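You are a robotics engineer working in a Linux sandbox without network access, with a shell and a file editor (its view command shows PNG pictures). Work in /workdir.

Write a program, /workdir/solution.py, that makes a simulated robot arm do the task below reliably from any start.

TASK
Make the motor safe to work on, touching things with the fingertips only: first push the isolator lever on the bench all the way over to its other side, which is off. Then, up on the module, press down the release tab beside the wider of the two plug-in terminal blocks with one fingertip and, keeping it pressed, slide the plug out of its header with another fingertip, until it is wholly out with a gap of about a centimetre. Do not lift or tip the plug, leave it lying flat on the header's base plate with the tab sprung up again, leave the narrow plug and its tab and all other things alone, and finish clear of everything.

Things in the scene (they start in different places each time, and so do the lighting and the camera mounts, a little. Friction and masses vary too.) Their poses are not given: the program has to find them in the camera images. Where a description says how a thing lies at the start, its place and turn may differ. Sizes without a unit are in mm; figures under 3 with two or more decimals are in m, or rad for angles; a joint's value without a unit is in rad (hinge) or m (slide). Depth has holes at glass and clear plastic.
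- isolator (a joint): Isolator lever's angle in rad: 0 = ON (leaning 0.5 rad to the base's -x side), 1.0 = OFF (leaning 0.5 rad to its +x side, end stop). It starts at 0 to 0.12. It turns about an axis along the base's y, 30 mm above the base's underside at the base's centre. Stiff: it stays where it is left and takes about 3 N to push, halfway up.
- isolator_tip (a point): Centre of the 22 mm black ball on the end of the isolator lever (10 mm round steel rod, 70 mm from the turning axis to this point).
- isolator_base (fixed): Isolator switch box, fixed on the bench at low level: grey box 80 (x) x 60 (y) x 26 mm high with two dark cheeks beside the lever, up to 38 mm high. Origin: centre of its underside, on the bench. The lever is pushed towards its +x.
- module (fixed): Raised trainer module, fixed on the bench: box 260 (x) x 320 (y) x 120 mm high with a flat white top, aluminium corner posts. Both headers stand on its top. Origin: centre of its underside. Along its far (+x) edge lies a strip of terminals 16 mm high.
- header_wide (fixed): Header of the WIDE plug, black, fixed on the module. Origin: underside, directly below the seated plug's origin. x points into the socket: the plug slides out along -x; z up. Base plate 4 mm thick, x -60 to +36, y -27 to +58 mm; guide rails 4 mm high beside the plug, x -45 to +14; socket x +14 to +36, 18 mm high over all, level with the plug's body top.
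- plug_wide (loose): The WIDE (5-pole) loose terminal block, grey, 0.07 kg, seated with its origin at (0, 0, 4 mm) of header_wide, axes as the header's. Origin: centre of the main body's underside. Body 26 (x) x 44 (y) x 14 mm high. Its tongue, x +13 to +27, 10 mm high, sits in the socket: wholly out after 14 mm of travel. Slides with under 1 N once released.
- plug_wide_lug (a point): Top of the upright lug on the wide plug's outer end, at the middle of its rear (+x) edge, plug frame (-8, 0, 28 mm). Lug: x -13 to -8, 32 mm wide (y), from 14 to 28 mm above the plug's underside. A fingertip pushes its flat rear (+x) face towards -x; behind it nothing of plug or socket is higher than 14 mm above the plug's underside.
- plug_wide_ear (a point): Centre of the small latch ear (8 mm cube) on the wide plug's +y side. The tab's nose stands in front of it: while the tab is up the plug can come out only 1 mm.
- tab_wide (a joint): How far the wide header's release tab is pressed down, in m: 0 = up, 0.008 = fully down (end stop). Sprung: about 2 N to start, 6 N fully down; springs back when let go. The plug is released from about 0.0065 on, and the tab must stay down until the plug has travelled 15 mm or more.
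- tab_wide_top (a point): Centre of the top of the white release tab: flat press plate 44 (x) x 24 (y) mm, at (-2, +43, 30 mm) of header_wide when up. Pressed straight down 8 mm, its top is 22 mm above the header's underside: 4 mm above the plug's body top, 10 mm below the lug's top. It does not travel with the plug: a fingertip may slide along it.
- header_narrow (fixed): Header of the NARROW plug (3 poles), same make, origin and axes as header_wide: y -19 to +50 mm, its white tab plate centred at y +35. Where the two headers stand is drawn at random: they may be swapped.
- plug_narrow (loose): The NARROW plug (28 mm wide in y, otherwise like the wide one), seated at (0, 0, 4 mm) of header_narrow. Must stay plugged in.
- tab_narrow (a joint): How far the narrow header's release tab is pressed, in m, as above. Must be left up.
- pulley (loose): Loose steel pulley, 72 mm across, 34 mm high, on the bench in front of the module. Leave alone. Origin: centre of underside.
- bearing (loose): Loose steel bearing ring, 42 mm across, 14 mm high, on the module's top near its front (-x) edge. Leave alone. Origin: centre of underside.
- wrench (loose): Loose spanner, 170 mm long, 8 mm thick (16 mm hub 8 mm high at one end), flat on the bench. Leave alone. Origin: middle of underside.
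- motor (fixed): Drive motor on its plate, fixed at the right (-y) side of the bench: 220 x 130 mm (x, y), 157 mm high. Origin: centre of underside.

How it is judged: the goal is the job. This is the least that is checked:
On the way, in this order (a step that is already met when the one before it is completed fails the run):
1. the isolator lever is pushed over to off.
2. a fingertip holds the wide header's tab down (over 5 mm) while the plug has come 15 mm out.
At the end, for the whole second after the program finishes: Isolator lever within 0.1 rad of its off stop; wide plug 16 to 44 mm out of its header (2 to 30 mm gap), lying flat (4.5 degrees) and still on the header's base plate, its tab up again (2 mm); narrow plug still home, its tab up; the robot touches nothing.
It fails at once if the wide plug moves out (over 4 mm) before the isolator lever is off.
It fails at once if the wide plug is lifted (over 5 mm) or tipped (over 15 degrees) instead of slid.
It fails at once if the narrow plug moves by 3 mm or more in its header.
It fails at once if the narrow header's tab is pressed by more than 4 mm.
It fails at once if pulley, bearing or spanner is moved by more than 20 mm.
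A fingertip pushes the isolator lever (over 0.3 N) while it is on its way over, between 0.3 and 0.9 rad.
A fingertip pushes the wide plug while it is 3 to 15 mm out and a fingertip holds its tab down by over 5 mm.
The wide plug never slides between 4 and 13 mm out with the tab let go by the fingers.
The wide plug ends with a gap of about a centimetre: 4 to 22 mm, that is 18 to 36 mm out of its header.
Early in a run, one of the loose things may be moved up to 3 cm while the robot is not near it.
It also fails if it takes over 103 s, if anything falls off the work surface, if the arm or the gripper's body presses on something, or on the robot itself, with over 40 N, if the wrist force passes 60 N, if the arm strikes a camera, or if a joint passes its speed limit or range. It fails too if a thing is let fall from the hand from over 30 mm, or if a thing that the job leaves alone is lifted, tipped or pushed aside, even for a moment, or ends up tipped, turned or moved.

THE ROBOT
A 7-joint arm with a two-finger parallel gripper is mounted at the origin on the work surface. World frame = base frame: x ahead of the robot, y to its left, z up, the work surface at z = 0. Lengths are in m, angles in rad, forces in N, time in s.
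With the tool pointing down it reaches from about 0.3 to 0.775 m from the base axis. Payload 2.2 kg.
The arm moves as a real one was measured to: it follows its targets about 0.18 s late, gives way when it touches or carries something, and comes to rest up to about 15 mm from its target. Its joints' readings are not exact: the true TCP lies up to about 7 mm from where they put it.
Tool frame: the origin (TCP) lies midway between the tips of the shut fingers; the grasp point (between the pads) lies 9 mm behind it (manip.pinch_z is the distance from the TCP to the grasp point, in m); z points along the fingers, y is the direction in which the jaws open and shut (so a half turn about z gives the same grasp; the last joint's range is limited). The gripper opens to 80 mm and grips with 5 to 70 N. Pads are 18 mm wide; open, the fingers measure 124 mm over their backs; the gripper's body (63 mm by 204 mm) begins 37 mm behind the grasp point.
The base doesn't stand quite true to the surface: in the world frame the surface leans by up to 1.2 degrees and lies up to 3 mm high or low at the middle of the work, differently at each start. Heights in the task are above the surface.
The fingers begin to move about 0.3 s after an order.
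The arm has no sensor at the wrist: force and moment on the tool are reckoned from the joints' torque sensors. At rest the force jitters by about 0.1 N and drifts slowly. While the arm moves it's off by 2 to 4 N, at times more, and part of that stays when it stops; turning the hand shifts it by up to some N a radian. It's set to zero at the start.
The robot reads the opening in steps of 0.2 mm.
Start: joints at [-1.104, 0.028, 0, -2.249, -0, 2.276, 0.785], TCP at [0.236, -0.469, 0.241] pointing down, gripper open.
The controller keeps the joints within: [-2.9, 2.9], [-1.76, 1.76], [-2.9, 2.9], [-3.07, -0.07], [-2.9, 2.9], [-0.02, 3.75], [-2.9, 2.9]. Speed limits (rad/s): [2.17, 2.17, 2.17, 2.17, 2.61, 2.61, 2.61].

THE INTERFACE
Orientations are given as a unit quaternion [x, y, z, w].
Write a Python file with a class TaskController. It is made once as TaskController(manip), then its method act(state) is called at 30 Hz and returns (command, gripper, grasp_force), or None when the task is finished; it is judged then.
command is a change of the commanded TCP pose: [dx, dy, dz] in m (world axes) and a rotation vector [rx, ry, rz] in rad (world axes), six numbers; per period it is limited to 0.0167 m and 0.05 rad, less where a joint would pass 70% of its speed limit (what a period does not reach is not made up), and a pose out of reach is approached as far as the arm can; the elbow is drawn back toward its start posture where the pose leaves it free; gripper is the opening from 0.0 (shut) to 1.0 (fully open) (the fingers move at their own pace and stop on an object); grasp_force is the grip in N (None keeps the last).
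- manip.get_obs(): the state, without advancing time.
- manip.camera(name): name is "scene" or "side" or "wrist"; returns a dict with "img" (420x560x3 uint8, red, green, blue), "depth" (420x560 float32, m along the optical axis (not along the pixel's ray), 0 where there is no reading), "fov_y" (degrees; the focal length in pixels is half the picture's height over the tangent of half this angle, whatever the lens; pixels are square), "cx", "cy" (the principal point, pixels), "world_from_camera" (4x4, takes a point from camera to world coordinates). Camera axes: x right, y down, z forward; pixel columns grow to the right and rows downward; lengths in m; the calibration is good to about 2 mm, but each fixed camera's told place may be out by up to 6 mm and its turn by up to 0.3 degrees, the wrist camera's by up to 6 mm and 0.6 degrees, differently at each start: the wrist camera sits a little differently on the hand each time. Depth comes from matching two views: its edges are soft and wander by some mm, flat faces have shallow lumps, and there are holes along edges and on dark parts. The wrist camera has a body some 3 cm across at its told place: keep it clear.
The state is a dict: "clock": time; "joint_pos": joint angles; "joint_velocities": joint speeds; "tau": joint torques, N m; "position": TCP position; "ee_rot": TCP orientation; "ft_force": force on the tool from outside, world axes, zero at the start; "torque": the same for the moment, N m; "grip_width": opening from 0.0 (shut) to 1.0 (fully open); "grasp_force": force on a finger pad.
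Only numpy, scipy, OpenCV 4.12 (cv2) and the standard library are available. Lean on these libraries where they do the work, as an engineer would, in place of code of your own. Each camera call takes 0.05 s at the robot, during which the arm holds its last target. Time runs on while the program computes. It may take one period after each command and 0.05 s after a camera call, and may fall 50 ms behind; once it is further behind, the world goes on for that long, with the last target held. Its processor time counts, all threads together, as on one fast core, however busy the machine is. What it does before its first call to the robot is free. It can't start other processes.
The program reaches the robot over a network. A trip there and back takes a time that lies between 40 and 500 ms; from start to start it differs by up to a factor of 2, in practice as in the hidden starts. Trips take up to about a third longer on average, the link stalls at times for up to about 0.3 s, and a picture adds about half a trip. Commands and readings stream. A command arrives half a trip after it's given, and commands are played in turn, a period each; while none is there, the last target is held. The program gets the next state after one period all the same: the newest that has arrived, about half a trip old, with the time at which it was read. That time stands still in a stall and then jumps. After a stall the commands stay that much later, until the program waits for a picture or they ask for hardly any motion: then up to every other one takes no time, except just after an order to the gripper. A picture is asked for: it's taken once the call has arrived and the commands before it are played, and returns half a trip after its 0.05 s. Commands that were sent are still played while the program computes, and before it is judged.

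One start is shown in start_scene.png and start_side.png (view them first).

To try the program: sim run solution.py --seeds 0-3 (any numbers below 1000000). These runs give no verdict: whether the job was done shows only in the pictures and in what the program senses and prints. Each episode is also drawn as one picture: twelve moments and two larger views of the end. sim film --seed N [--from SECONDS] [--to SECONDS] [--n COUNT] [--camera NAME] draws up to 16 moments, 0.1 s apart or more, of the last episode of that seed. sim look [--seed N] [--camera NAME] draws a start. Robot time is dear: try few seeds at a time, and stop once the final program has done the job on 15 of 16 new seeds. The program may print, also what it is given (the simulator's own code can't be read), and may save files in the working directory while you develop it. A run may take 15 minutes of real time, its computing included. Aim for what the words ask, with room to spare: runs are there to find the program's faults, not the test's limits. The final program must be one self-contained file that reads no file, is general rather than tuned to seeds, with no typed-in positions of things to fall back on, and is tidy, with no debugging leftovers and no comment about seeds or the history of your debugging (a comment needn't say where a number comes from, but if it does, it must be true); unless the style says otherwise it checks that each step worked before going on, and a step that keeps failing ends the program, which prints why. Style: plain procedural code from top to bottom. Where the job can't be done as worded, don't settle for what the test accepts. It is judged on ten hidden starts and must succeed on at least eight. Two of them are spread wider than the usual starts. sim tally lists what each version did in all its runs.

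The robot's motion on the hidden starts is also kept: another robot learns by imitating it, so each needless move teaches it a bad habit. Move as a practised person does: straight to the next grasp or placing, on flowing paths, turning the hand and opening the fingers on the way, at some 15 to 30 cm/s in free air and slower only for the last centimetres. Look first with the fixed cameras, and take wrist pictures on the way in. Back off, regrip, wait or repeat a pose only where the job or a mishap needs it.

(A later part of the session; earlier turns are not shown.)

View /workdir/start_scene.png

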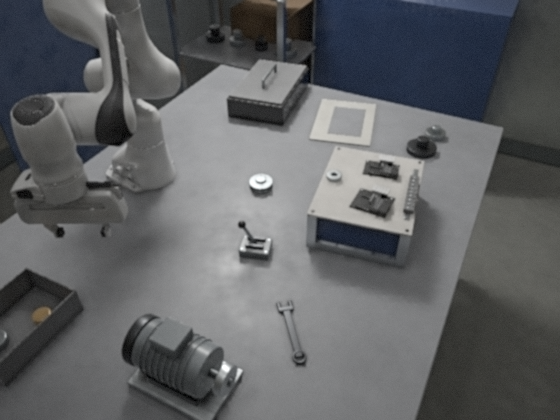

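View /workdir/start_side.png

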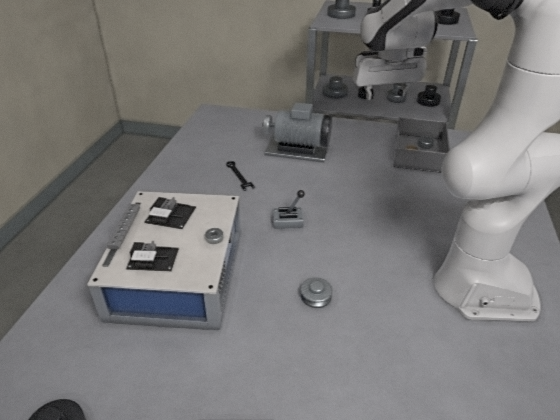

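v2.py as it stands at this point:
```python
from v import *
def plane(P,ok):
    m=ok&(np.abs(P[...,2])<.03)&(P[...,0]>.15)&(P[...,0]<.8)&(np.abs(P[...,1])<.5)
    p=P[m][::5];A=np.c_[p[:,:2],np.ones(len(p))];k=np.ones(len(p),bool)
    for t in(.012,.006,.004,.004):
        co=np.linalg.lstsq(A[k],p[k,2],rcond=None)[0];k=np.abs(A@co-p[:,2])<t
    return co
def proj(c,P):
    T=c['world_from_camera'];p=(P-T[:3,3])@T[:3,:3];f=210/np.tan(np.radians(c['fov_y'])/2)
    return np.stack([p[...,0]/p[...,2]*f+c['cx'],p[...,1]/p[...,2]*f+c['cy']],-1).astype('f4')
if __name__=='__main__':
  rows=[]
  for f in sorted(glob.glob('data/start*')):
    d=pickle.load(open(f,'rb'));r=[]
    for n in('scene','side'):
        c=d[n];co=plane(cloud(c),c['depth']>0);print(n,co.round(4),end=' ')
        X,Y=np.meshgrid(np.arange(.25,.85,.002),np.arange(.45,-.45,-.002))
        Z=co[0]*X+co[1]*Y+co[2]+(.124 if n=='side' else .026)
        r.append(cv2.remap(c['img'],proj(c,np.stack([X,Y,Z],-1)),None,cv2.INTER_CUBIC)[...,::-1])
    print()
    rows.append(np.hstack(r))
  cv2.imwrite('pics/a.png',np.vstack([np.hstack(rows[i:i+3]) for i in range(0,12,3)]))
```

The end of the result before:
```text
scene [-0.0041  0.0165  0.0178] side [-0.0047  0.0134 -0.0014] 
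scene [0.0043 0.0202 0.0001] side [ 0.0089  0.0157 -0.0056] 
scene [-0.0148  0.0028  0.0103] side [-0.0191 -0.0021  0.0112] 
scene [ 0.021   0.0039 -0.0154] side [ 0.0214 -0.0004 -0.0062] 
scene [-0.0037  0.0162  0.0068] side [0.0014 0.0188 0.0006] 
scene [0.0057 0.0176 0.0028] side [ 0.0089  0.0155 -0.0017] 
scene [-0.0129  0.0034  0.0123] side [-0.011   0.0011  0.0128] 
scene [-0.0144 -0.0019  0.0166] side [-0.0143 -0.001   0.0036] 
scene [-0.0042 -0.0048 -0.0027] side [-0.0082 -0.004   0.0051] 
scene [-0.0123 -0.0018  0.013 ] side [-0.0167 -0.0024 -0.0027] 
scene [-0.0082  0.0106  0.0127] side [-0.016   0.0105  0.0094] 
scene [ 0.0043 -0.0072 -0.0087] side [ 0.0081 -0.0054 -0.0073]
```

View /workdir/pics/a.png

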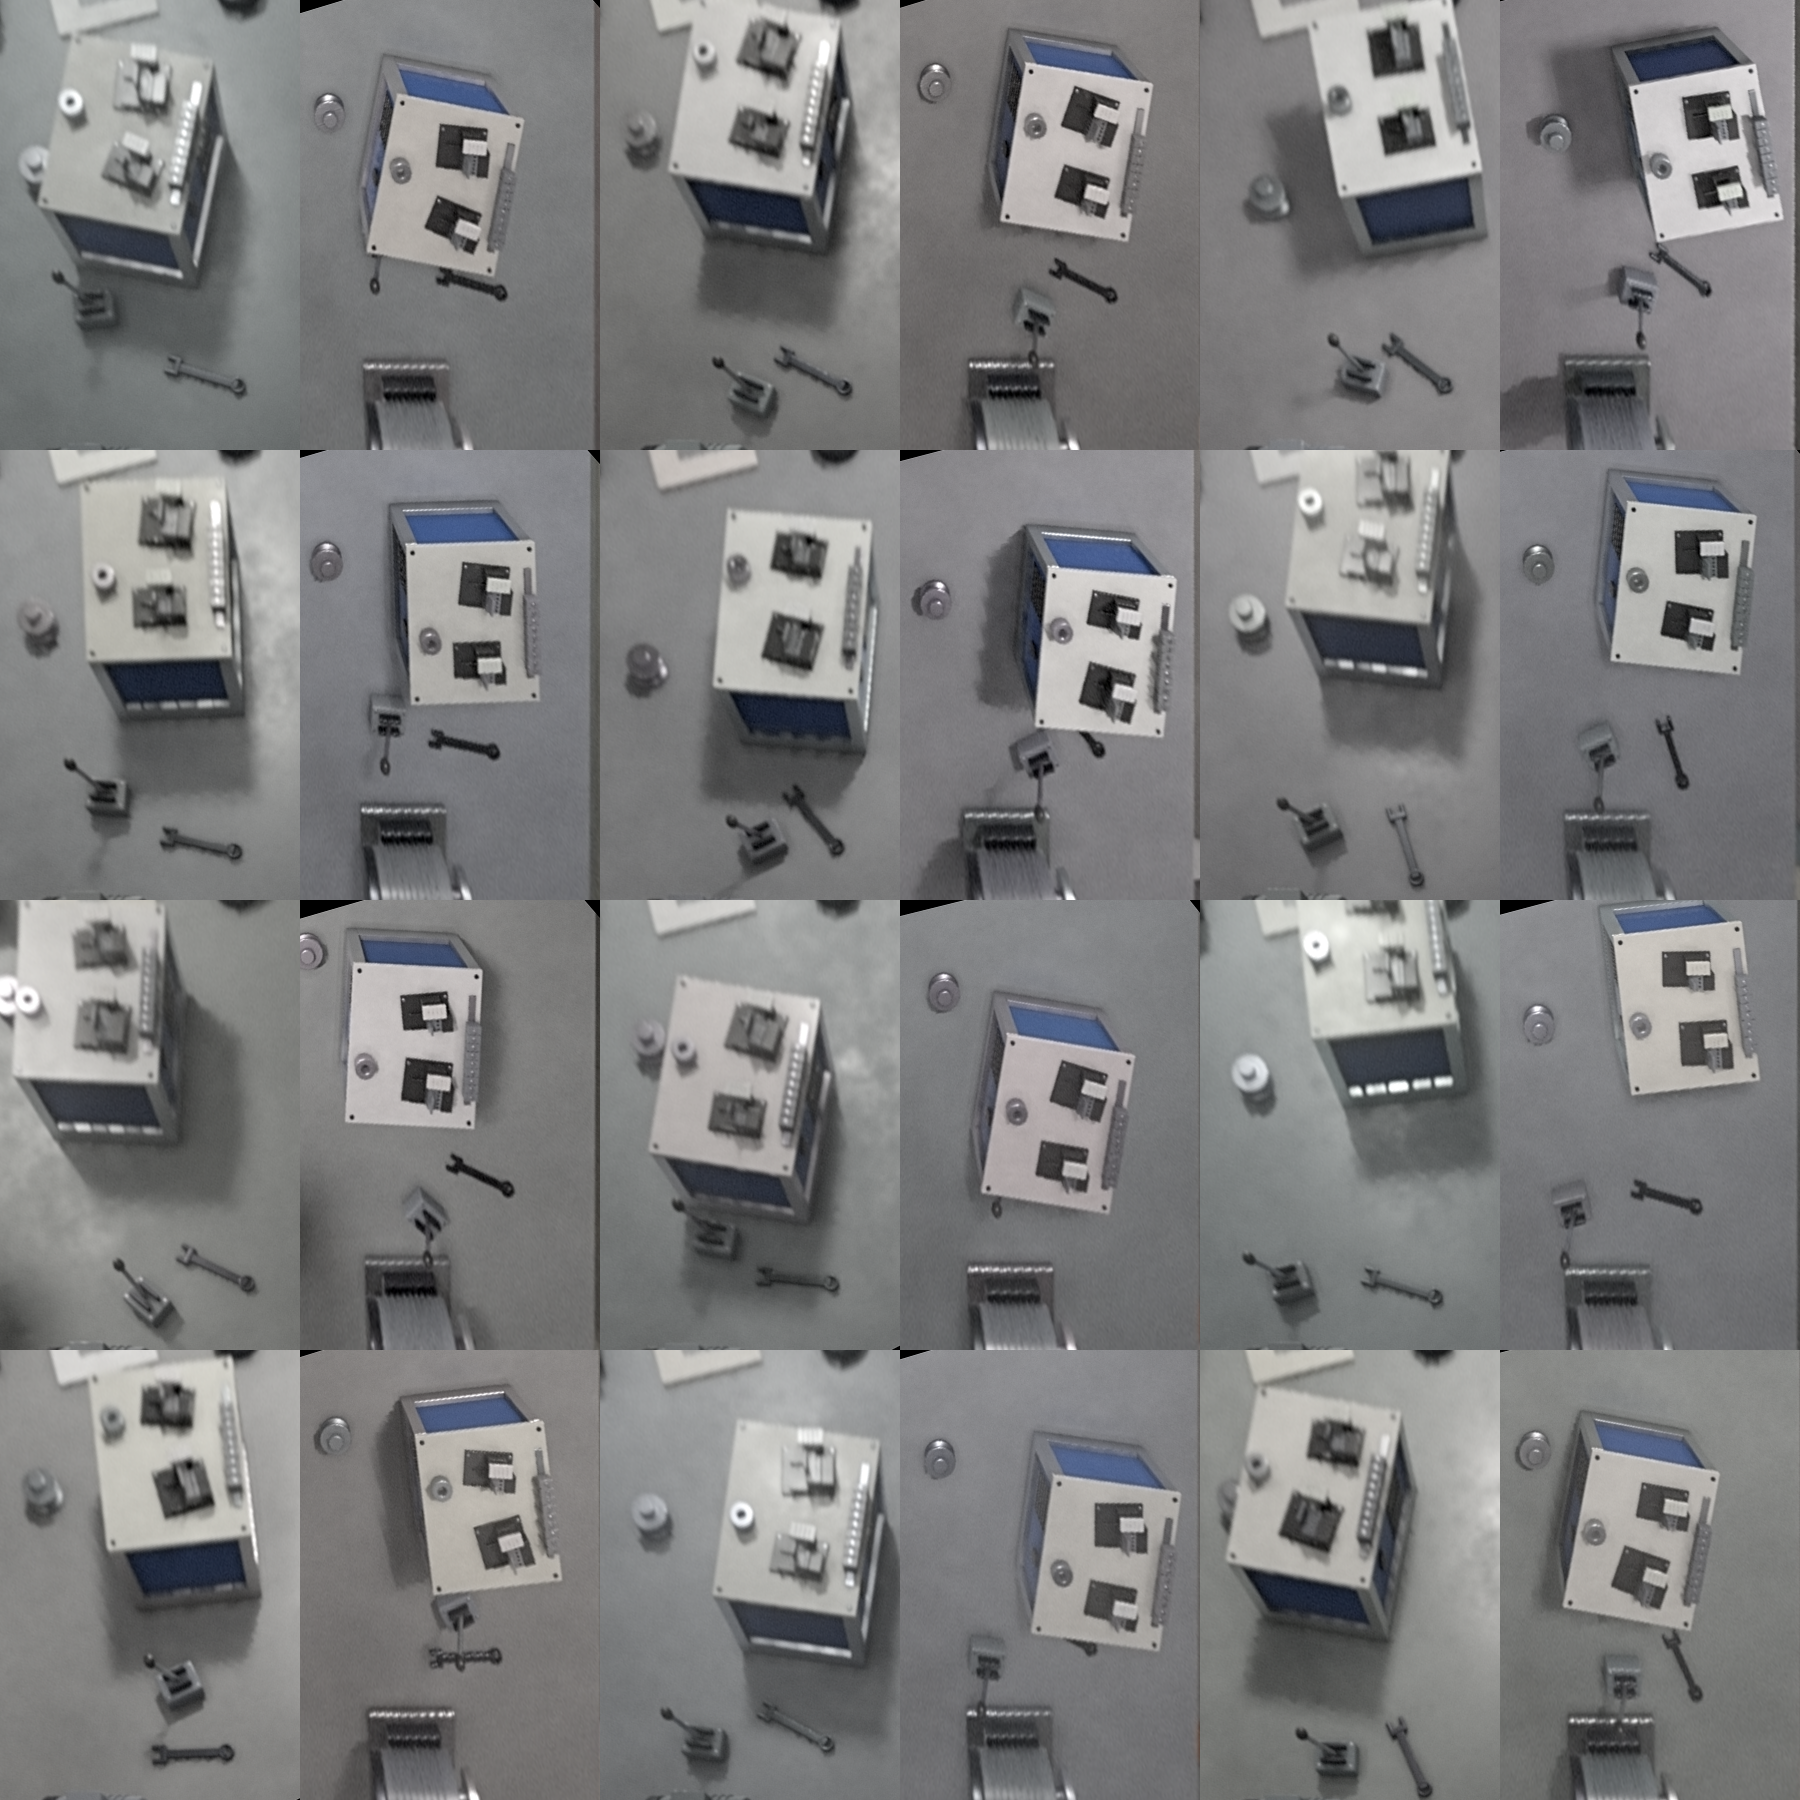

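```bash
cd /workdir; cat > v3.py <<'E'
from v2 import *
rows=[]
for f in sorted(glob.glob('data/start*')):
    d=pickle.load(open(f,'rb'));r=[]
    for n in('scene','side'):
        c=d[n];P=cloud(c);co=plane(P,c['depth']>0)
        p=P[c['depth']>0];h=p[:,2]-p[:,:2]@co[:2]-co[2]
        k=(p[:,0]>.2)&(p[:,0]<.8)&(p[:,1]>-.65)&(p[:,1]<.15)&(h<.2);p=p[k];h=h[k]
        H=np.full((200,150),-1.)
        np.maximum.at(H,(((.15-p[:,1])/.004).astype(int),((p[:,0]-.2)/.004).astype(int)),h)
        im=cv2.applyColorMap((np.clip((H+.01)/.18,0,1)*255).astype('u1'),cv2.COLORMAP_TURBO);im[H<-.5]=0
        r.append(cv2.resize(im,None,fx=2,fy=2,interpolation=0))
    rows.append(np.hstack(r))
cv2.imwrite('pics/a.png',np.vstack([np.hstack(rows[i:i+3]) for i in range(0,12,3)]))
E
python3 v3.py
```

View /workdir/pics/a.png

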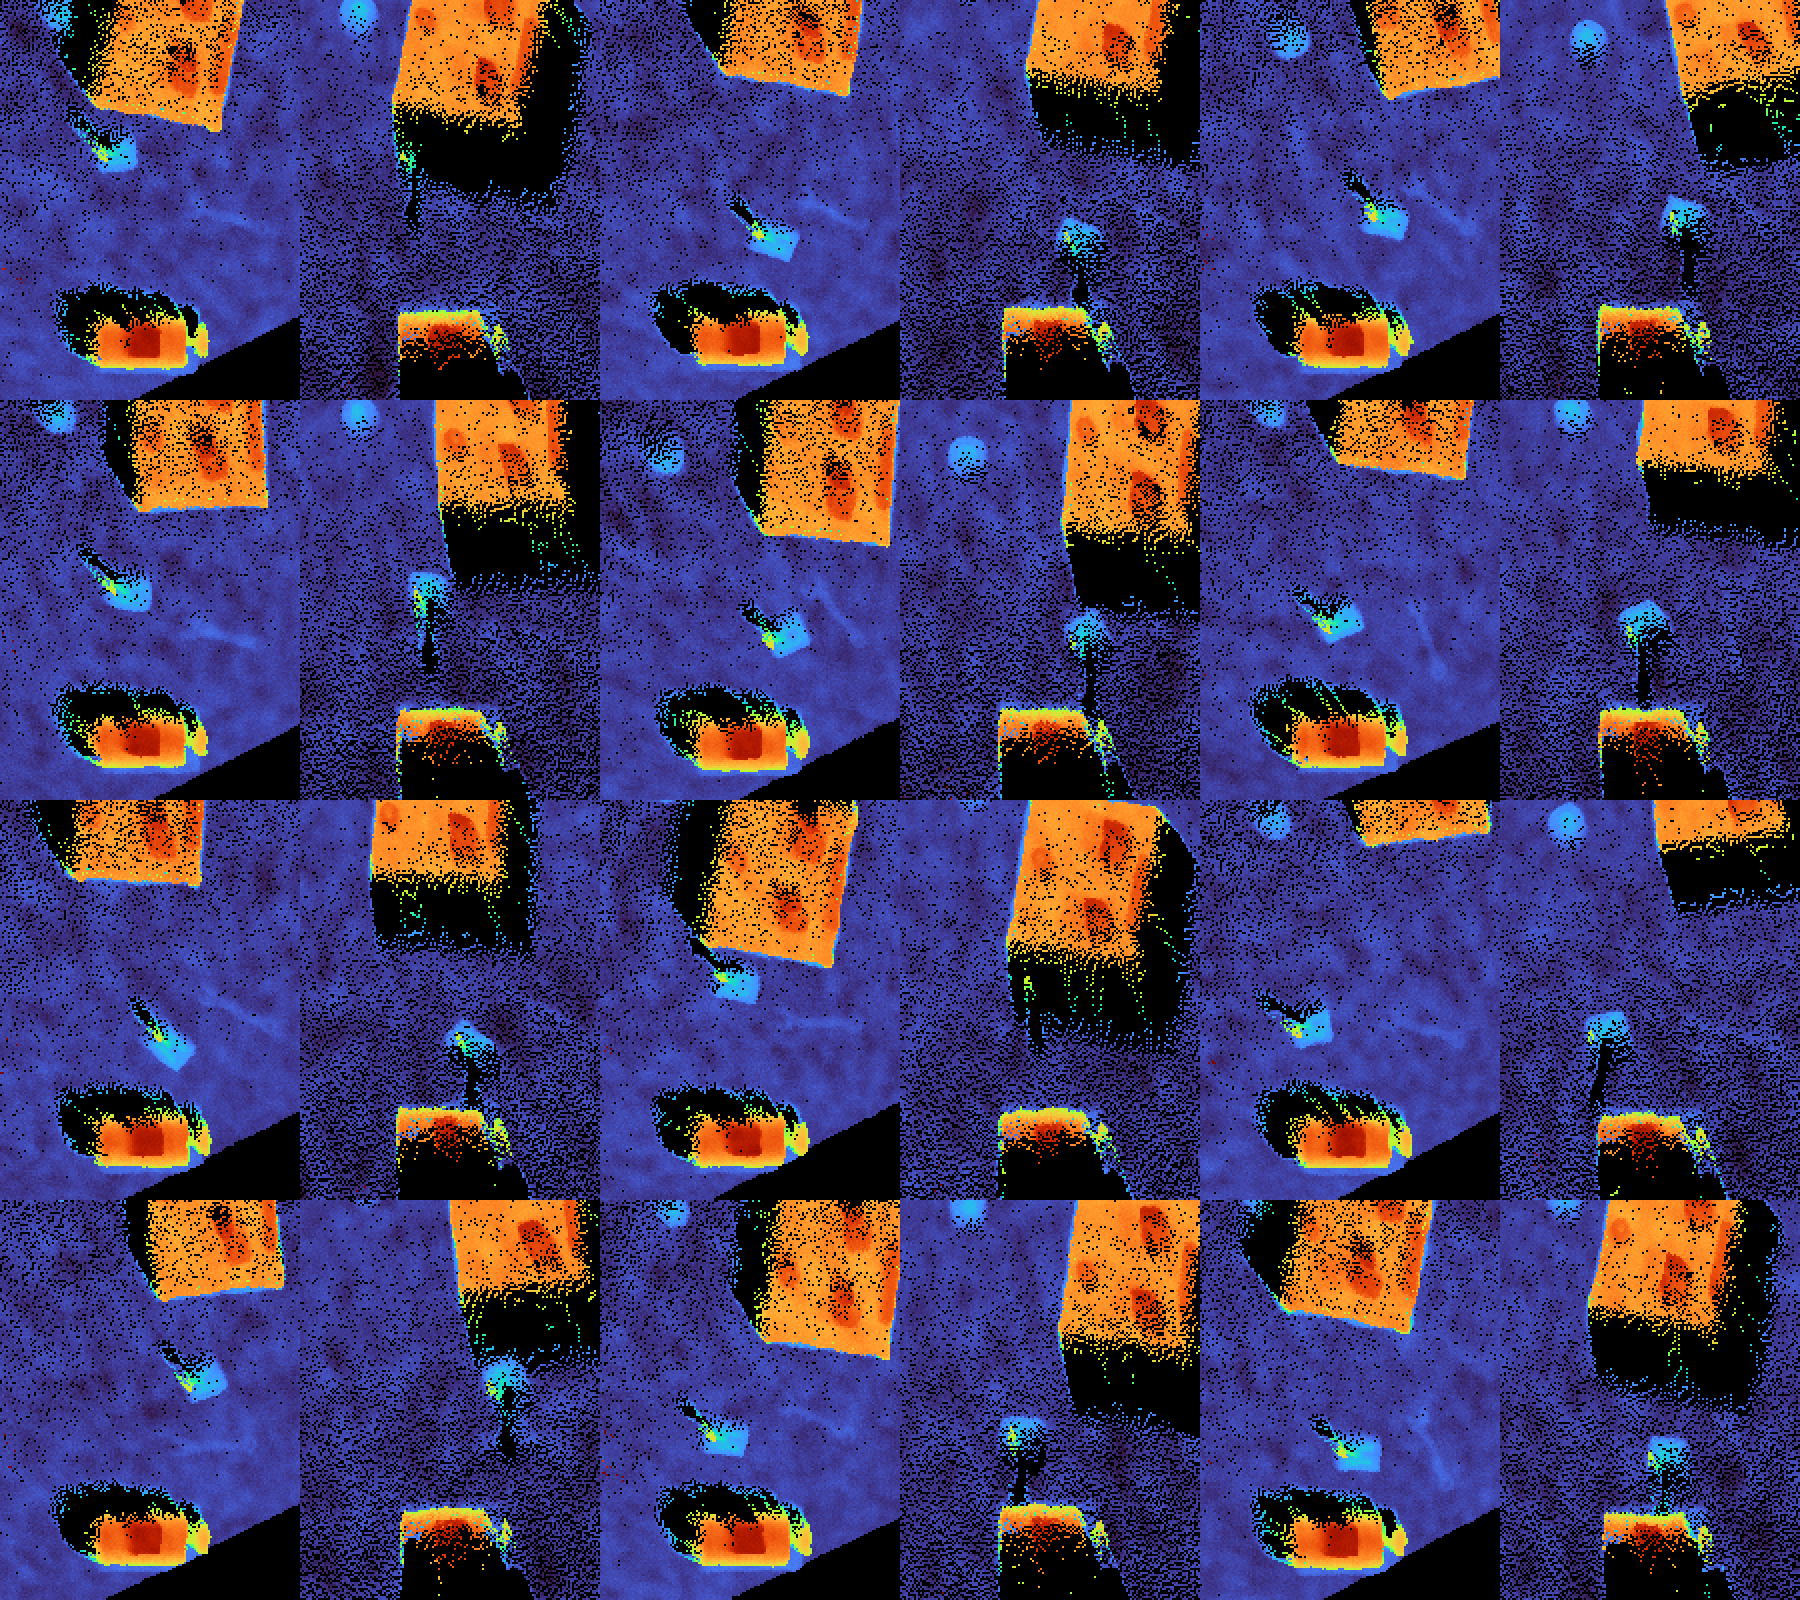

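```bash
cd /workdir; cat > coarse.py <<'E'
import cv2, numpy as np
from scipy import ndimage
from scipy.spatial.transform import Rotation as Rot
def focal(cam): return cam['img'].shape[0]/2/np.tan(np.radians(cam['fov_y'])/2)
def cloud(cam):
    d=cam['depth'];v,u=np.indices(d.shape);f=focal(cam)
    p=np.stack([(u-cam['cx'])/f*d,(v-cam['cy'])/f*d,d],-1)
    T=cam['world_from_camera'];return p@T[:3,:3].T+T[:3,3]
def project(cam,P):
    T=cam['world_from_camera'];p=(P-T[:3,3])@T[:3,:3]
    return (p[...,:2]/p[...,2:]*focal(cam)+[cam['cx'],cam['cy']]).astype('f4')
def survey(cam):
    p=cloud(cam)[cam['depth']>0]
    p=p[(p[:,0]>.2)&(p[:,0]<.9)&(np.abs(p[:,1])<.65)&(p[:,2]>-.05)&(p[:,2]<.21)]
    q=p[p[:,2]<.035][::5];A=np.c_[q[:,:2],np.ones(len(q))];k=np.ones(len(q),bool)
    for t in(.012,.006,.004,.004):
        co=np.linalg.lstsq(A[k],q[k,2],rcond=None)[0];k=np.abs(A@co-q[:,2])<t
    return np.c_[p[:,:2],p[:,2]-p[:,:2]@co[:2]-co[2]],co
def clusters(p,cell=.006):
    ij=((p[:,:2]-p[:,:2].min(0))/cell).astype(int);g=np.zeros(ij.max(0)+1,bool);g[tuple(ij.T)]=1
    lab,n=ndimage.label(g,np.ones((3,3)));l=lab[tuple(ij.T)]
    return [p[l==i] for i in np.flatnonzero(np.bincount(l)>=8)]
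def find_module(p):
    top=max(clusters(p[np.abs(p[:,2]-.12)<.008]),key=len)
    c,s,a=cv2.minAreaRect(top[:,:2].astype('f4'));a=np.radians(a)
    if s[0]>s[1]:a+=np.pi/2
    return np.array(c),(a+np.pi/2)%np.pi-np.pi/2,sorted(s)
def find_iso(p):
    out=[]
    for k in clusters(p[p[:,2]>.06]):
        top=np.percentile(k[:,2],95)
        if not(.075<top<.115) or np.ptp(k[:,:2],axis=0).max()>.09: continue
        ball=np.median(k[k[:,2]>top-.015],axis=0)
        b=p[(np.linalg.norm(p[:,:2]-ball[:2],axis=1)<.09)&(np.abs(p[:,2]-.026)<.008)]
        if len(b)<50: continue
        b=max(clusters(b),key=len)
        c,s,a=cv2.minAreaRect(b[:,:2].astype('f4'))
        out.append((ball,np.array(c),np.array(s),a,len(b)))
    return out
def find_headers(cam,co,mc,myaw):
    g=np.stack(np.meshgrid(np.arange(-.12,.12,.001),np.arange(-.15,.15,.001)),-1)
    c,s=np.cos(myaw),np.sin(myaw);xy=g@np.array([[c,s],[-s,c]])+mc
    P=np.dstack([xy,xy@co[:2]+co[2]+.124])
    im=cv2.remap(cv2.cvtColor(cam['img'],cv2.COLOR_RGB2GRAY),project(cam,P),None,cv2.INTER_LINEAR)
    dark=(im<.42*np.median(im)).astype('u1')
    dark=cv2.morphologyEx(dark,cv2.MORPH_OPEN,np.ones((5,5)))
    n,lab,st,ce=cv2.connectedComponentsWithStats(dark)
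    out=[]
    for i in 1+np.argsort(-st[1:,4])[:2]:
        r=cv2.minAreaRect(xy[lab==i].astype('f4'));out.append((r,st[i,4]))
    return out,np.hstack([im,dark*255])
if __name__=='__main__':
  import glob,pickle;np.set_printoptions(precision=3,suppress=True);ims=[]
  for f in sorted(glob.glob('data/start*')):
    d=pickle.load(open(f,'rb'));print(f)
    for n in('scene','side'):
        p,co=survey(d[n]);m=find_module(p);print(' ',n,m[0],round(m[1],3),np.array(m[2]),find_iso(p))
    h,im=find_headers(d['side'],co,*m[:2]);ims.append(im)
    for r,a in h:print('    ',np.array(r[0]),np.array(r[1]),round(r[2],1),a)
  cv2.imwrite('pics/a.png',np.vstack([np.hstack(ims[i:i+3]) for i in range(0,12,3)]))
E
python3 coarse.py
```

View /workdir/pics/a.png

```text
data/start_3371493724.pkl
  scene [0.543 0.072] -0.196 [0.256 0.327] [(array([ 0.408, -0.164,  0.089]), array([ 0.433, -0.157]), array([0.077, 0.073]), 10.584224700927734, 419)]
  side [0.548 0.071] -0.199 [0.271 0.328] [(array([ 0.406, -0.164,  0.093]), array([ 0.403, -0.184]), array([0.017, 0.057]), 35.17881393432617, 19)]
     [0.572 0.155] [0.086 0.094] 84.0 5116
     [0.555 0.008] [0.07  0.095] 68.1 4522
data/start_3371737222.pkl
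  scene [0.598 0.14 ] -0.183 [0.264 0.325] [(array([ 0.518, -0.32 ,  0.092]), array([ 0.544, -0.329]), array([0.062, 0.098]), 71.83262634277344, 641)]
  side [0.611 0.14 ] -0.15 [0.273 0.327] [(array([ 0.532, -0.325,  0.088]), array([ 0.56 , -0.327]), array([0.067, 0.088]), 64.4431381225586, 256)]
     [0.627 0.223] [0.084 0.088] 71.0 4948
     [0.613 0.073] [0.071 0.094] 73.3 4443
data/start_3372218110.pkl
  scene [0.67  0.132] 0.182 [0.253 0.32 ] [(array([ 0.549, -0.285,  0.097]), array([ 0.557, -0.285]), array([0.07 , 0.117]), 78.38968658447266, 569)]
  side [0.668 0.14 ] 0.181 [0.264 0.324] [(array([ 0.546, -0.287,  0.085]), array([ 0.568, -0.284]), array([0.073, 0.08 ]), 73.82845306396484, 263)]
     [0.666 0.217] [0.092 0.09 ] 8.2 5342
     [0.685 0.075] [0.092 0.07 ] 10.4 4386
data/start_3372283311.pkl
  scene [0.596 0.093] 0.033 [0.262 0.324] [(array([ 0.429, -0.233,  0.093]), array([ 0.443, -0.233]), array([0.069, 0.118]), 80.99684143066406, 504)]
  side [0.6   0.097] 0.032 [0.259 0.325] [(array([ 0.432, -0.238,  0.09 ]), array([ 0.457, -0.23 ]), array([0.072, 0.073]), 0.807024359703064, 275)]
     [0.617 0.178] [0.085 0.093] 84.5 5051
     [0.604 0.03 ] [0.092 0.072] 1.8 4464
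data/start_3406789208.pkl
  scene [0.661 0.032] -0.078 [0.258 0.325] [(array([ 0.542, -0.339,  0.092]), array([ 0.568, -0.322]), array([0.088, 0.07 ]), 23.406694412231445, 686)]
  side [0.669 0.038] -0.095 [0.267 0.321] [(array([ 0.545, -0.336,  0.086]), array([ 0.577, -0.321]), array([0.071, 0.085]), 25.00501251220703, 234)]
     [ 0.662 -0.029] [0.089 0.094] 73.8 5930
     [0.674 0.125] [0.072 0.093] 77.1 4396
data/start_3406833412.pkl
  scene [0.617 0.166] -0.1 [0.261 0.327] [(array([ 0.455, -0.309,  0.093]), array([ 0.463, -0.274]), array([0.084, 0.128]), 36.2470703125, 553)]
  side [0.626 0.168] -0.11 [0.272 0.322] [(array([ 0.459, -0.311,  0.086]), array([ 0.485, -0.293]), array([0.085, 0.076]), 31.25965118408203, 332)]
     [0.647 0.246] [0.094 0.087] 0.0 5133
     [0.623 0.105] [0.07  0.094] 78.9 4430
data/start_3407050046.pkl
  scene [0.477 0.148] -0.039 [0.263 0.326] [(array([ 0.519, -0.328,  0.096]), array([ 0.517, -0.323]), array([0.061, 0.15 ]), 47.18754577636719, 637)]
  side [0.482 0.153] -0.05 [0.262 0.325] [(array([ 0.519, -0.326,  0.086]), array([ 0.544, -0.341]), array([0.063, 0.103]), 52.12763977050781, 286)]
     [0.503 0.087] [0.086 0.094] 83.3 5076
     [0.504 0.224] [0.1   0.079] 4.6 4648
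data/start_3407640959.pkl
  scene [ 0.563 -0.001] -0.175 [0.26  0.327] [(array([ 0.447, -0.21 ,  0.092]), array([ 0.465, -0.214]), array([0.067, 0.105]), 77.5789566040039, 543)]
  side [ 0.57  -0.005] -0.175 [0.265 0.323] []
     [0.606 0.075] [0.085 0.093] 72.6 4998
     [ 0.572 -0.075] [0.069 0.091] 80.0 4318
data/start_3410907082.pkl
  scene [0.635 0.232] 0.112 [0.255 0.331] [(array([ 0.396, -0.318,  0.094]), array([ 0.424, -0.305]), array([0.078, 0.07 ]), 14.422755241394043, 563), (array([0.714, 0.435, 0.096]), array([0.755, 0.484]), array([0.028, 0.071]), 4.007925510406494, 71)]
  side [0.629 0.228] 0.126 [0.264 0.327] [(array([ 0.38 , -0.321,  0.084]), array([ 0.416, -0.316]), array([0.08 , 0.076]), 13.026182174682617, 325)]
     [0.657 0.164] [0.092 0.084] 3.2 4093
     [0.622 0.313] [0.092 0.068] 1.2 3158
data/start_3411294297.pkl
  scene [0.626 0.125] 0.127 [0.257 0.326] [(array([ 0.578, -0.228,  0.091]), array([ 0.602, -0.193]), array([0.075, 0.108]), 20.876758575439453, 591)]
  side [0.631 0.127] 0.116 [0.259 0.329] [(array([ 0.579, -0.224,  0.086]), array([ 0.613, -0.217]), array([0.081, 0.159]), 24.029552459716797, 355)]
     [0.649 0.066] [0.113 0.064] 66.0 3284
     [0.627 0.217] [0.081 0.045] 58.9 1514
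data/start_3411767947.pkl
  scene [0.67  0.013] -0.143 [0.26  0.327] [(array([ 0.426, -0.325,  0.094]), array([ 0.446, -0.326]), array([0.064, 0.1  ]), 83.02323913574219, 592)]
  side [0.669 0.015] -0.133 [0.267 0.326] [(array([ 0.423, -0.322,  0.087]), array([ 0.441, -0.321]), array([0.077, 0.08 ]), 77.28955841064453, 274), (array([ 0.6  , -0.511,  0.098]), array([ 0.54 , -0.483]), array([0.026, 0.048]), 83.61495971679688, 83)]
     [0.689 0.1  ] [0.085 0.065] 86.3 1974
     [ 0.689 -0.047] [0.047 0.056] 82.4 1442
data/start_3411840641.pkl
  scene [0.52  0.069] -0.191 [0.267 0.324] [(array([ 0.488, -0.36 ,  0.096]), array([ 0.496, -0.353]), array([0.077, 0.139]), 69.89299774169922, 647)]
  side [0.537 0.063] -0.189 [0.265 0.33 ] [(array([ 0.502, -0.363,  0.084]), array([ 0.535, -0.371]), array([0.089, 0.075]), 86.59680938720703, 265)]
     [0.515 0.009] [0.087 0.061] 65.1 3528
     [0.559 0.146] [0.074 0.055] 69.4 1718
```

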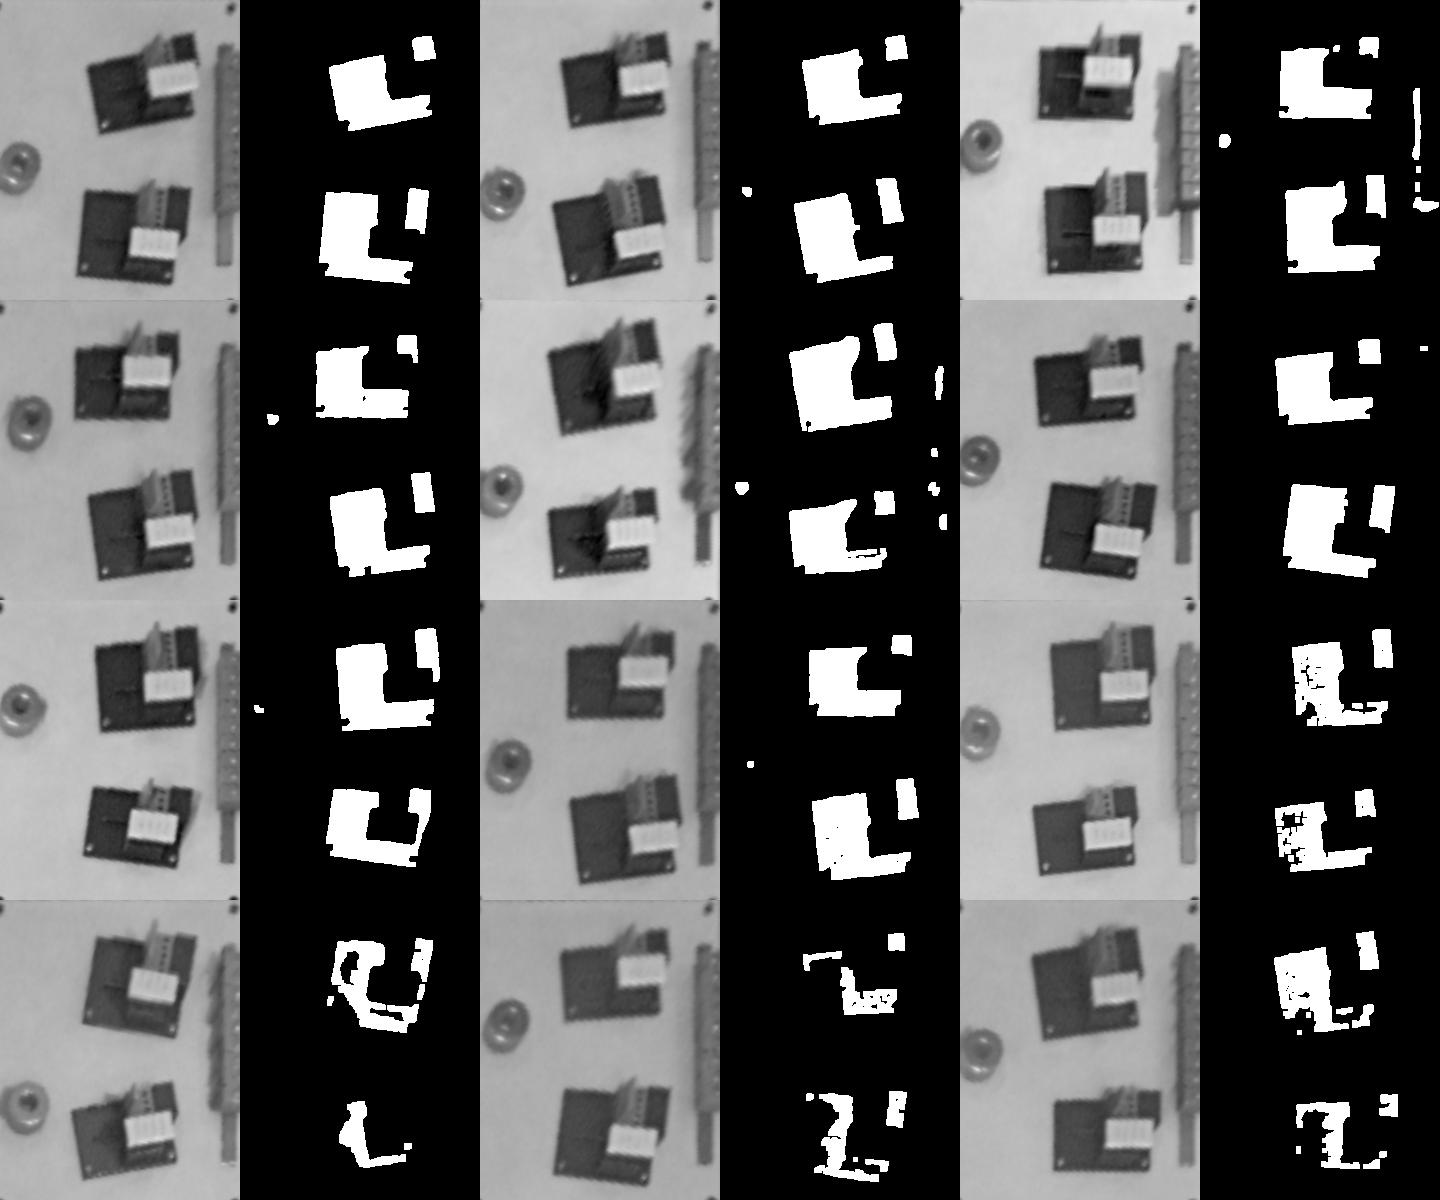

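```bash
cd /workdir; cat > coarse2.py <<'E'
def rz(a): return Rot.from_euler('z',a).as_matrix()
def header_boxes(half):
    return [((-.060,-half-.005,0),(.036,half+.036,.004),.3),((.014,-half-.004,.004),(.036,half+.004,.018),.3),
      ((-.013,-half,.004),(.013,half,.018),.55),((-.013,-half+.006,.018),(-.008,half-.006,.032),.55),
      ((-.024,half+.009,.027),(.020,half+.033,.030),1.)]
def corners(lo,hi): return np.array(np.meshgrid(*zip(lo,hi))).reshape(3,-1).T
def find_headers(cam,co,mc,myaw):
    px=.002
    g=np.stack(np.meshgrid(np.arange(-.15,.15,px),np.arange(-.18,.18,px)),-1)
    Rm=rz(myaw);xy=g@Rm[:2,:2].T+mc
    P=np.dstack([xy,xy@co[:2]+co[2]+.124])
    im=cv2.remap(cv2.cvtColor(cam['img'],cv2.COLOR_RGB2GRAY),project(cam,P),None,cv2.INTER_LINEAR).astype('f4')
    ray=(P[90,75]-cam['world_from_camera'][:3,3])@Rm;shear=-ray[:2]/ray[2]
    yaws=np.radians(np.arange(-30,31,3));sc=[]
    for half in(.022,.014):
        s=[]
        for a in yaws:
            t=np.ones((4*61,4*65),'f4')
            for lo,hi,sh in header_boxes(half):
                c=(corners(lo,hi)-[-.012,.0155,.004])@rz(a).T
                q=(c[:,:2]+c[:,2:]*shear)/px*4+[129.5,121.5]
                cv2.fillConvexPoly(t,cv2.convexHull(np.round(q).astype('i4')),sh)
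            s.append(cv2.matchTemplate(im,cv2.resize(t,(65,61),interpolation=cv2.INTER_AREA),cv2.TM_CCOEFF_NORMED))
        sc.append(s)
    sc=np.array(sc);xy=xy[30:-30,32:-32];free=np.ones(sc.shape[2:],bool);out=[]
    for _ in range(2):
        i,j=np.unravel_index(np.argmax(sc.max((0,1))*free),free.shape)
        near=np.linalg.norm(xy-xy[i,j],axis=-1)<.06;free&=~near
        s=sc*near;k,i,j=np.unravel_index(s[0].argmax(),s[0].shape)
        a=myaw+yaws[k];out.append((s[0].max()-s[1].max(),s.max(),xy[i,j]-rz(a)[:2,:2]@[-.012,.0155],a))
    return sorted(out,key=lambda o:-o[0])
def find_iso(p):
    best=(0,)
    for k in clusters(p[p[:,2]>.06]):
        top=np.percentile(k[:,2],95)
        if not(.075<top<.115) or np.ptp(k[:,:2],axis=0).max()>.09: continue
        ball=np.median(k[k[:,2]>top-.015],axis=0)
        q=p[(np.linalg.norm(p[:,:2]-ball[:2],axis=1)<.11)]-[*ball[:2],0]
        w=np.where(q[:,2]<.012,-1.,np.where(q[:,2]<.042,1.,0))
        for a in np.radians(np.arange(-180,180,4)):
            l=q@rz(a)
            s=w[(np.abs(l[:,0]-.032)<.04)&(np.abs(l[:,1])<.03)].sum()
            if s>best[0]:best=(s,ball,a)
    return best
E
python3 - <<'E'
s=open('/workdir/coarse.py').read().split("if __name__")[0]+open('/workdir/coarse2.py').read()
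open('/workdir/base.py','w').write(s)
E
cat > t1.py <<'E'
from base import *
import glob,pickle,time;np.set_printoptions(precision=3,suppress=True)
for f in sorted(glob.glob('data/start*')):
    d=pickle.load(open(f,'rb'));t=time.process_time()
    p,co=survey(d['scene']);print(find_iso(p),end=' ')
    p,co=survey(d['side']);m=find_module(p);print(find_iso(p))
    for h in find_headers(d['side'],co,*m[:2]):print('     ',round(h[0],3),round(h[1],3),h[2],round(np.degrees(h[3]),1))
    print(time.process_time()-t)
E
python3 t1.py
cat base.py > probe.py; cat >> probe.py <<'E'
import pickle,time
def down(a): return Rot.from_euler('z',a)*Rot.from_euler('x',np.pi)
def job(m,S):
    D={n:m.camera(n) for n in('scene','side','wrist')};D['log']=[];D['w']=[]
    p,co=survey(D['scene']);_,ball,ya=find_iso(p)
    p,co=survey(D['side']);mo=find_module(p);H=find_headers(D['side'],co,*mo[:2])[0]
    st=yield np.zeros(6),1.,None
    P=st['position'].copy();Q=Rot.from_quat(st['ee_rot'])
    ball[2]=.091+ball[:2]@co[:2]+co[2]
    hz=H[2]@co[:2]+co[2]+.12;h=np.r_[H[2],hz]
    way=[(ball+rz(ya)@[-.03,0,.09],down(ya),.12,2.2),(ball+rz(ya)@[-.03,0,.045],down(ya),.12,1),(ball+rz(ya)@[-.03,0,.15],down(ya),.12,1),
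     (h+rz(H[3])@[.006,.0215,.10],down(H[3]),.42,2.2),(h+rz(H[3])@[.006,.0215,.06],down(H[3]),.42,1),(h+rz(H[3])@[-.02,.0215,.06],down(H[3]),.42,1.5)]
    for p1,q1,g,T in way:
        n=int(T*30);dp=p1-P;dr=(q1*Q.inv()).as_rotvec();s0=0
        for i in range(n+40):
            u=min(1,(i+1)/n);s=u**3*(10-15*u+6*u*u)
            st=yield np.r_[dp,dr]*(s-s0),g,None
            D['log'].append((P+dp*s,(Rot.from_rotvec(dr*s)*Q).as_quat(),st));s0=s
        P,Q=p1,q1
        D['w'].append((m.camera('wrist'),m.get_obs()))
    D['est']=(ball,ya,h,H[3])
    pickle.dump(D,open('data/probe_%d.pkl'%(time.time_ns()//1000%10**10),'wb'))
class TaskController:
    def __init__(s,m): s.g=job(m,None);s.f=True
    def act(s,st):
        try:
            if s.f: s.f=False;return next(s.g)
            return s.g.send(st)
        except StopIteration: return None
E
time sim run probe.py --seeds 0-2
```

```text
(np.float64(397.0), array([ 0.408, -0.164,  0.089]), np.float64(0.20943951023931956)) (np.float64(30.0), array([ 0.406, -0.164,  0.093]), np.float64(-0.9075712110370514))
      0.165 0.93 [0.585 0.137] -5.4
      -0.156 0.949 [ 0.558 -0.02 ] -23.4
0.15179064800000008
(np.float64(679.0), array([ 0.518, -0.32 ,  0.092]), np.float64(-0.3490658503988659)) (np.float64(211.0), array([ 0.532, -0.325,  0.088]), np.float64(-0.20943951023931956))
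      0.149 0.92 [0.638 0.203] -17.6
      -0.138 0.944 [0.62  0.046] -17.6
0.09917511900000009
(np.float64(543.0), array([ 0.549, -0.285,  0.097]), np.float64(-0.20943951023931956)) (np.float64(207.0), array([ 0.546, -0.287,  0.085]), np.float64(-0.13962634015954636))
      0.118 0.912 [0.682 0.206] 7.4
      -0.16 0.935 [0.702 0.053] 10.4
0.10629998000000018
(np.float64(493.0), array([ 0.429, -0.233,  0.093]), np.float64(-0.06981317007977318)) (np.float64(239.0), array([ 0.432, -0.238,  0.09 ]), np.float64(0.0))
      0.144 0.913 [0.63  0.162] -4.2
      -0.123 0.949 [0.619 0.007] 1.8
0.097826835
(np.float64(650.0), array([ 0.542, -0.339,  0.092]), np.float64(0.4886921905584123)) (np.float64(262.0), array([ 0.545, -0.336,  0.086]), np.float64(0.6981317007977318))
      0.114 0.928 [ 0.674 -0.05 ] -14.4
      -0.136 0.921 [0.685 0.102] -11.4
0.09155500899999991
(np.float64(582.0), array([ 0.455, -0.309,  0.093]), np.float64(0.5585053606381855)) (np.float64(291.0), array([ 0.459, -0.311,  0.086]), np.float64(0.5585053606381855))
      0.161 0.934 [0.662 0.231] 2.7
      -0.153 0.957 [0.633 0.078] -12.3
0.09032282200000008
(np.float64(670.0), array([ 0.519, -0.328,  0.096]), np.float64(-0.6981317007977318)) (np.float64(221.0), array([ 0.519, -0.326,  0.086]), np.float64(-0.6981317007977318))
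      0.133 0.945 [0.515 0.067] -5.8
      -0.144 0.939 [0.517 0.208] 6.2
0.08899821400000008
(np.float64(507.0), array([ 0.447, -0.21 ,  0.092]), np.float64(-0.2792526803190927)) (np.float64(9.0), array([ 0.456, -0.215,  0.089]), np.float64(-1.53588974175501))
      0.149 0.916 [0.616 0.056] -16.0
      -0.126 0.943 [ 0.581 -0.1  ] -13.0
0.10240111799999996
(np.float64(511.0), array([ 0.396, -0.318,  0.094]), np.float64(0.4188790204786391)) (np.float64(289.0), array([ 0.38 , -0.321,  0.084]), np.float64(0.2792526803190927))
      0.146 0.955 [0.673 0.149] 4.2
      -0.11 0.93 [0.636 0.293] 1.2
0.1058314039999999
(np.float64(569.0), array([ 0.578, -0.228,  0.091]), np.float64(0.4886921905584123)) (np.float64(337.0), array([ 0.579, -0.224,  0.086]), np.float64(0.6283185307179586))
      0.145 0.953 [0.672 0.052] 15.7
      -0.098 0.915 [0.636 0.19 ] -5.3
0.10004178499999994
(np.float64(536.0), array([ 0.426, -0.325,  0.094]), np.float64(-0.06981317007977318)) (np.float64(222.0), array([ 0.423, -0.322,  0.087]), np.float64(0.06981317007977318))
      0.156 0.934 [0.701 0.084] 1.4
      -0.14 0.947 [ 0.68  -0.081] -10.6
0.09702148799999977
(np.float64(714.0), array([ 0.488, -0.36 ,  0.096]), np.float64(0.0)) (np.float64(270.0), array([ 0.502, -0.363,  0.084]), np.float64(0.06981317007977318))
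      0.154 0.953 [ 0.537 -0.018] -19.8
      -0.091 0.908 [0.584 0.119] -10.8
0.09120966399999997
seed 0: ran (23.71 s, 0.12 s of it while the program computed)
  peaks (forces smoothed over 0.04 s; joint_speed as a share of its limit): {'wrist_N': 1.0, 'joint_speed': 0.33}
seed 1: ran (25.98 s)
  peaks (forces smoothed over 0.04 s; joint_speed as a share of its limit): {'wrist_N': 1.7, 'joint_speed': 0.31}
seed 2: ran (25.22 s)
  peaks (forces smoothed over 0.04 s; joint_speed as a share of its limit): {'wrist_N': 1.42, 'joint_speed': 0.31}
seed 0 drawn, picture: /workdir/pics/film_15_0.png
seed 1 drawn, picture: /workdir/pics/film_15_1.png
seed 2 drawn, picture: /workdir/pics/film_15_2.png
3 run

real	0m22.098s
user	0m0.030s
sys	0m0.004s
```

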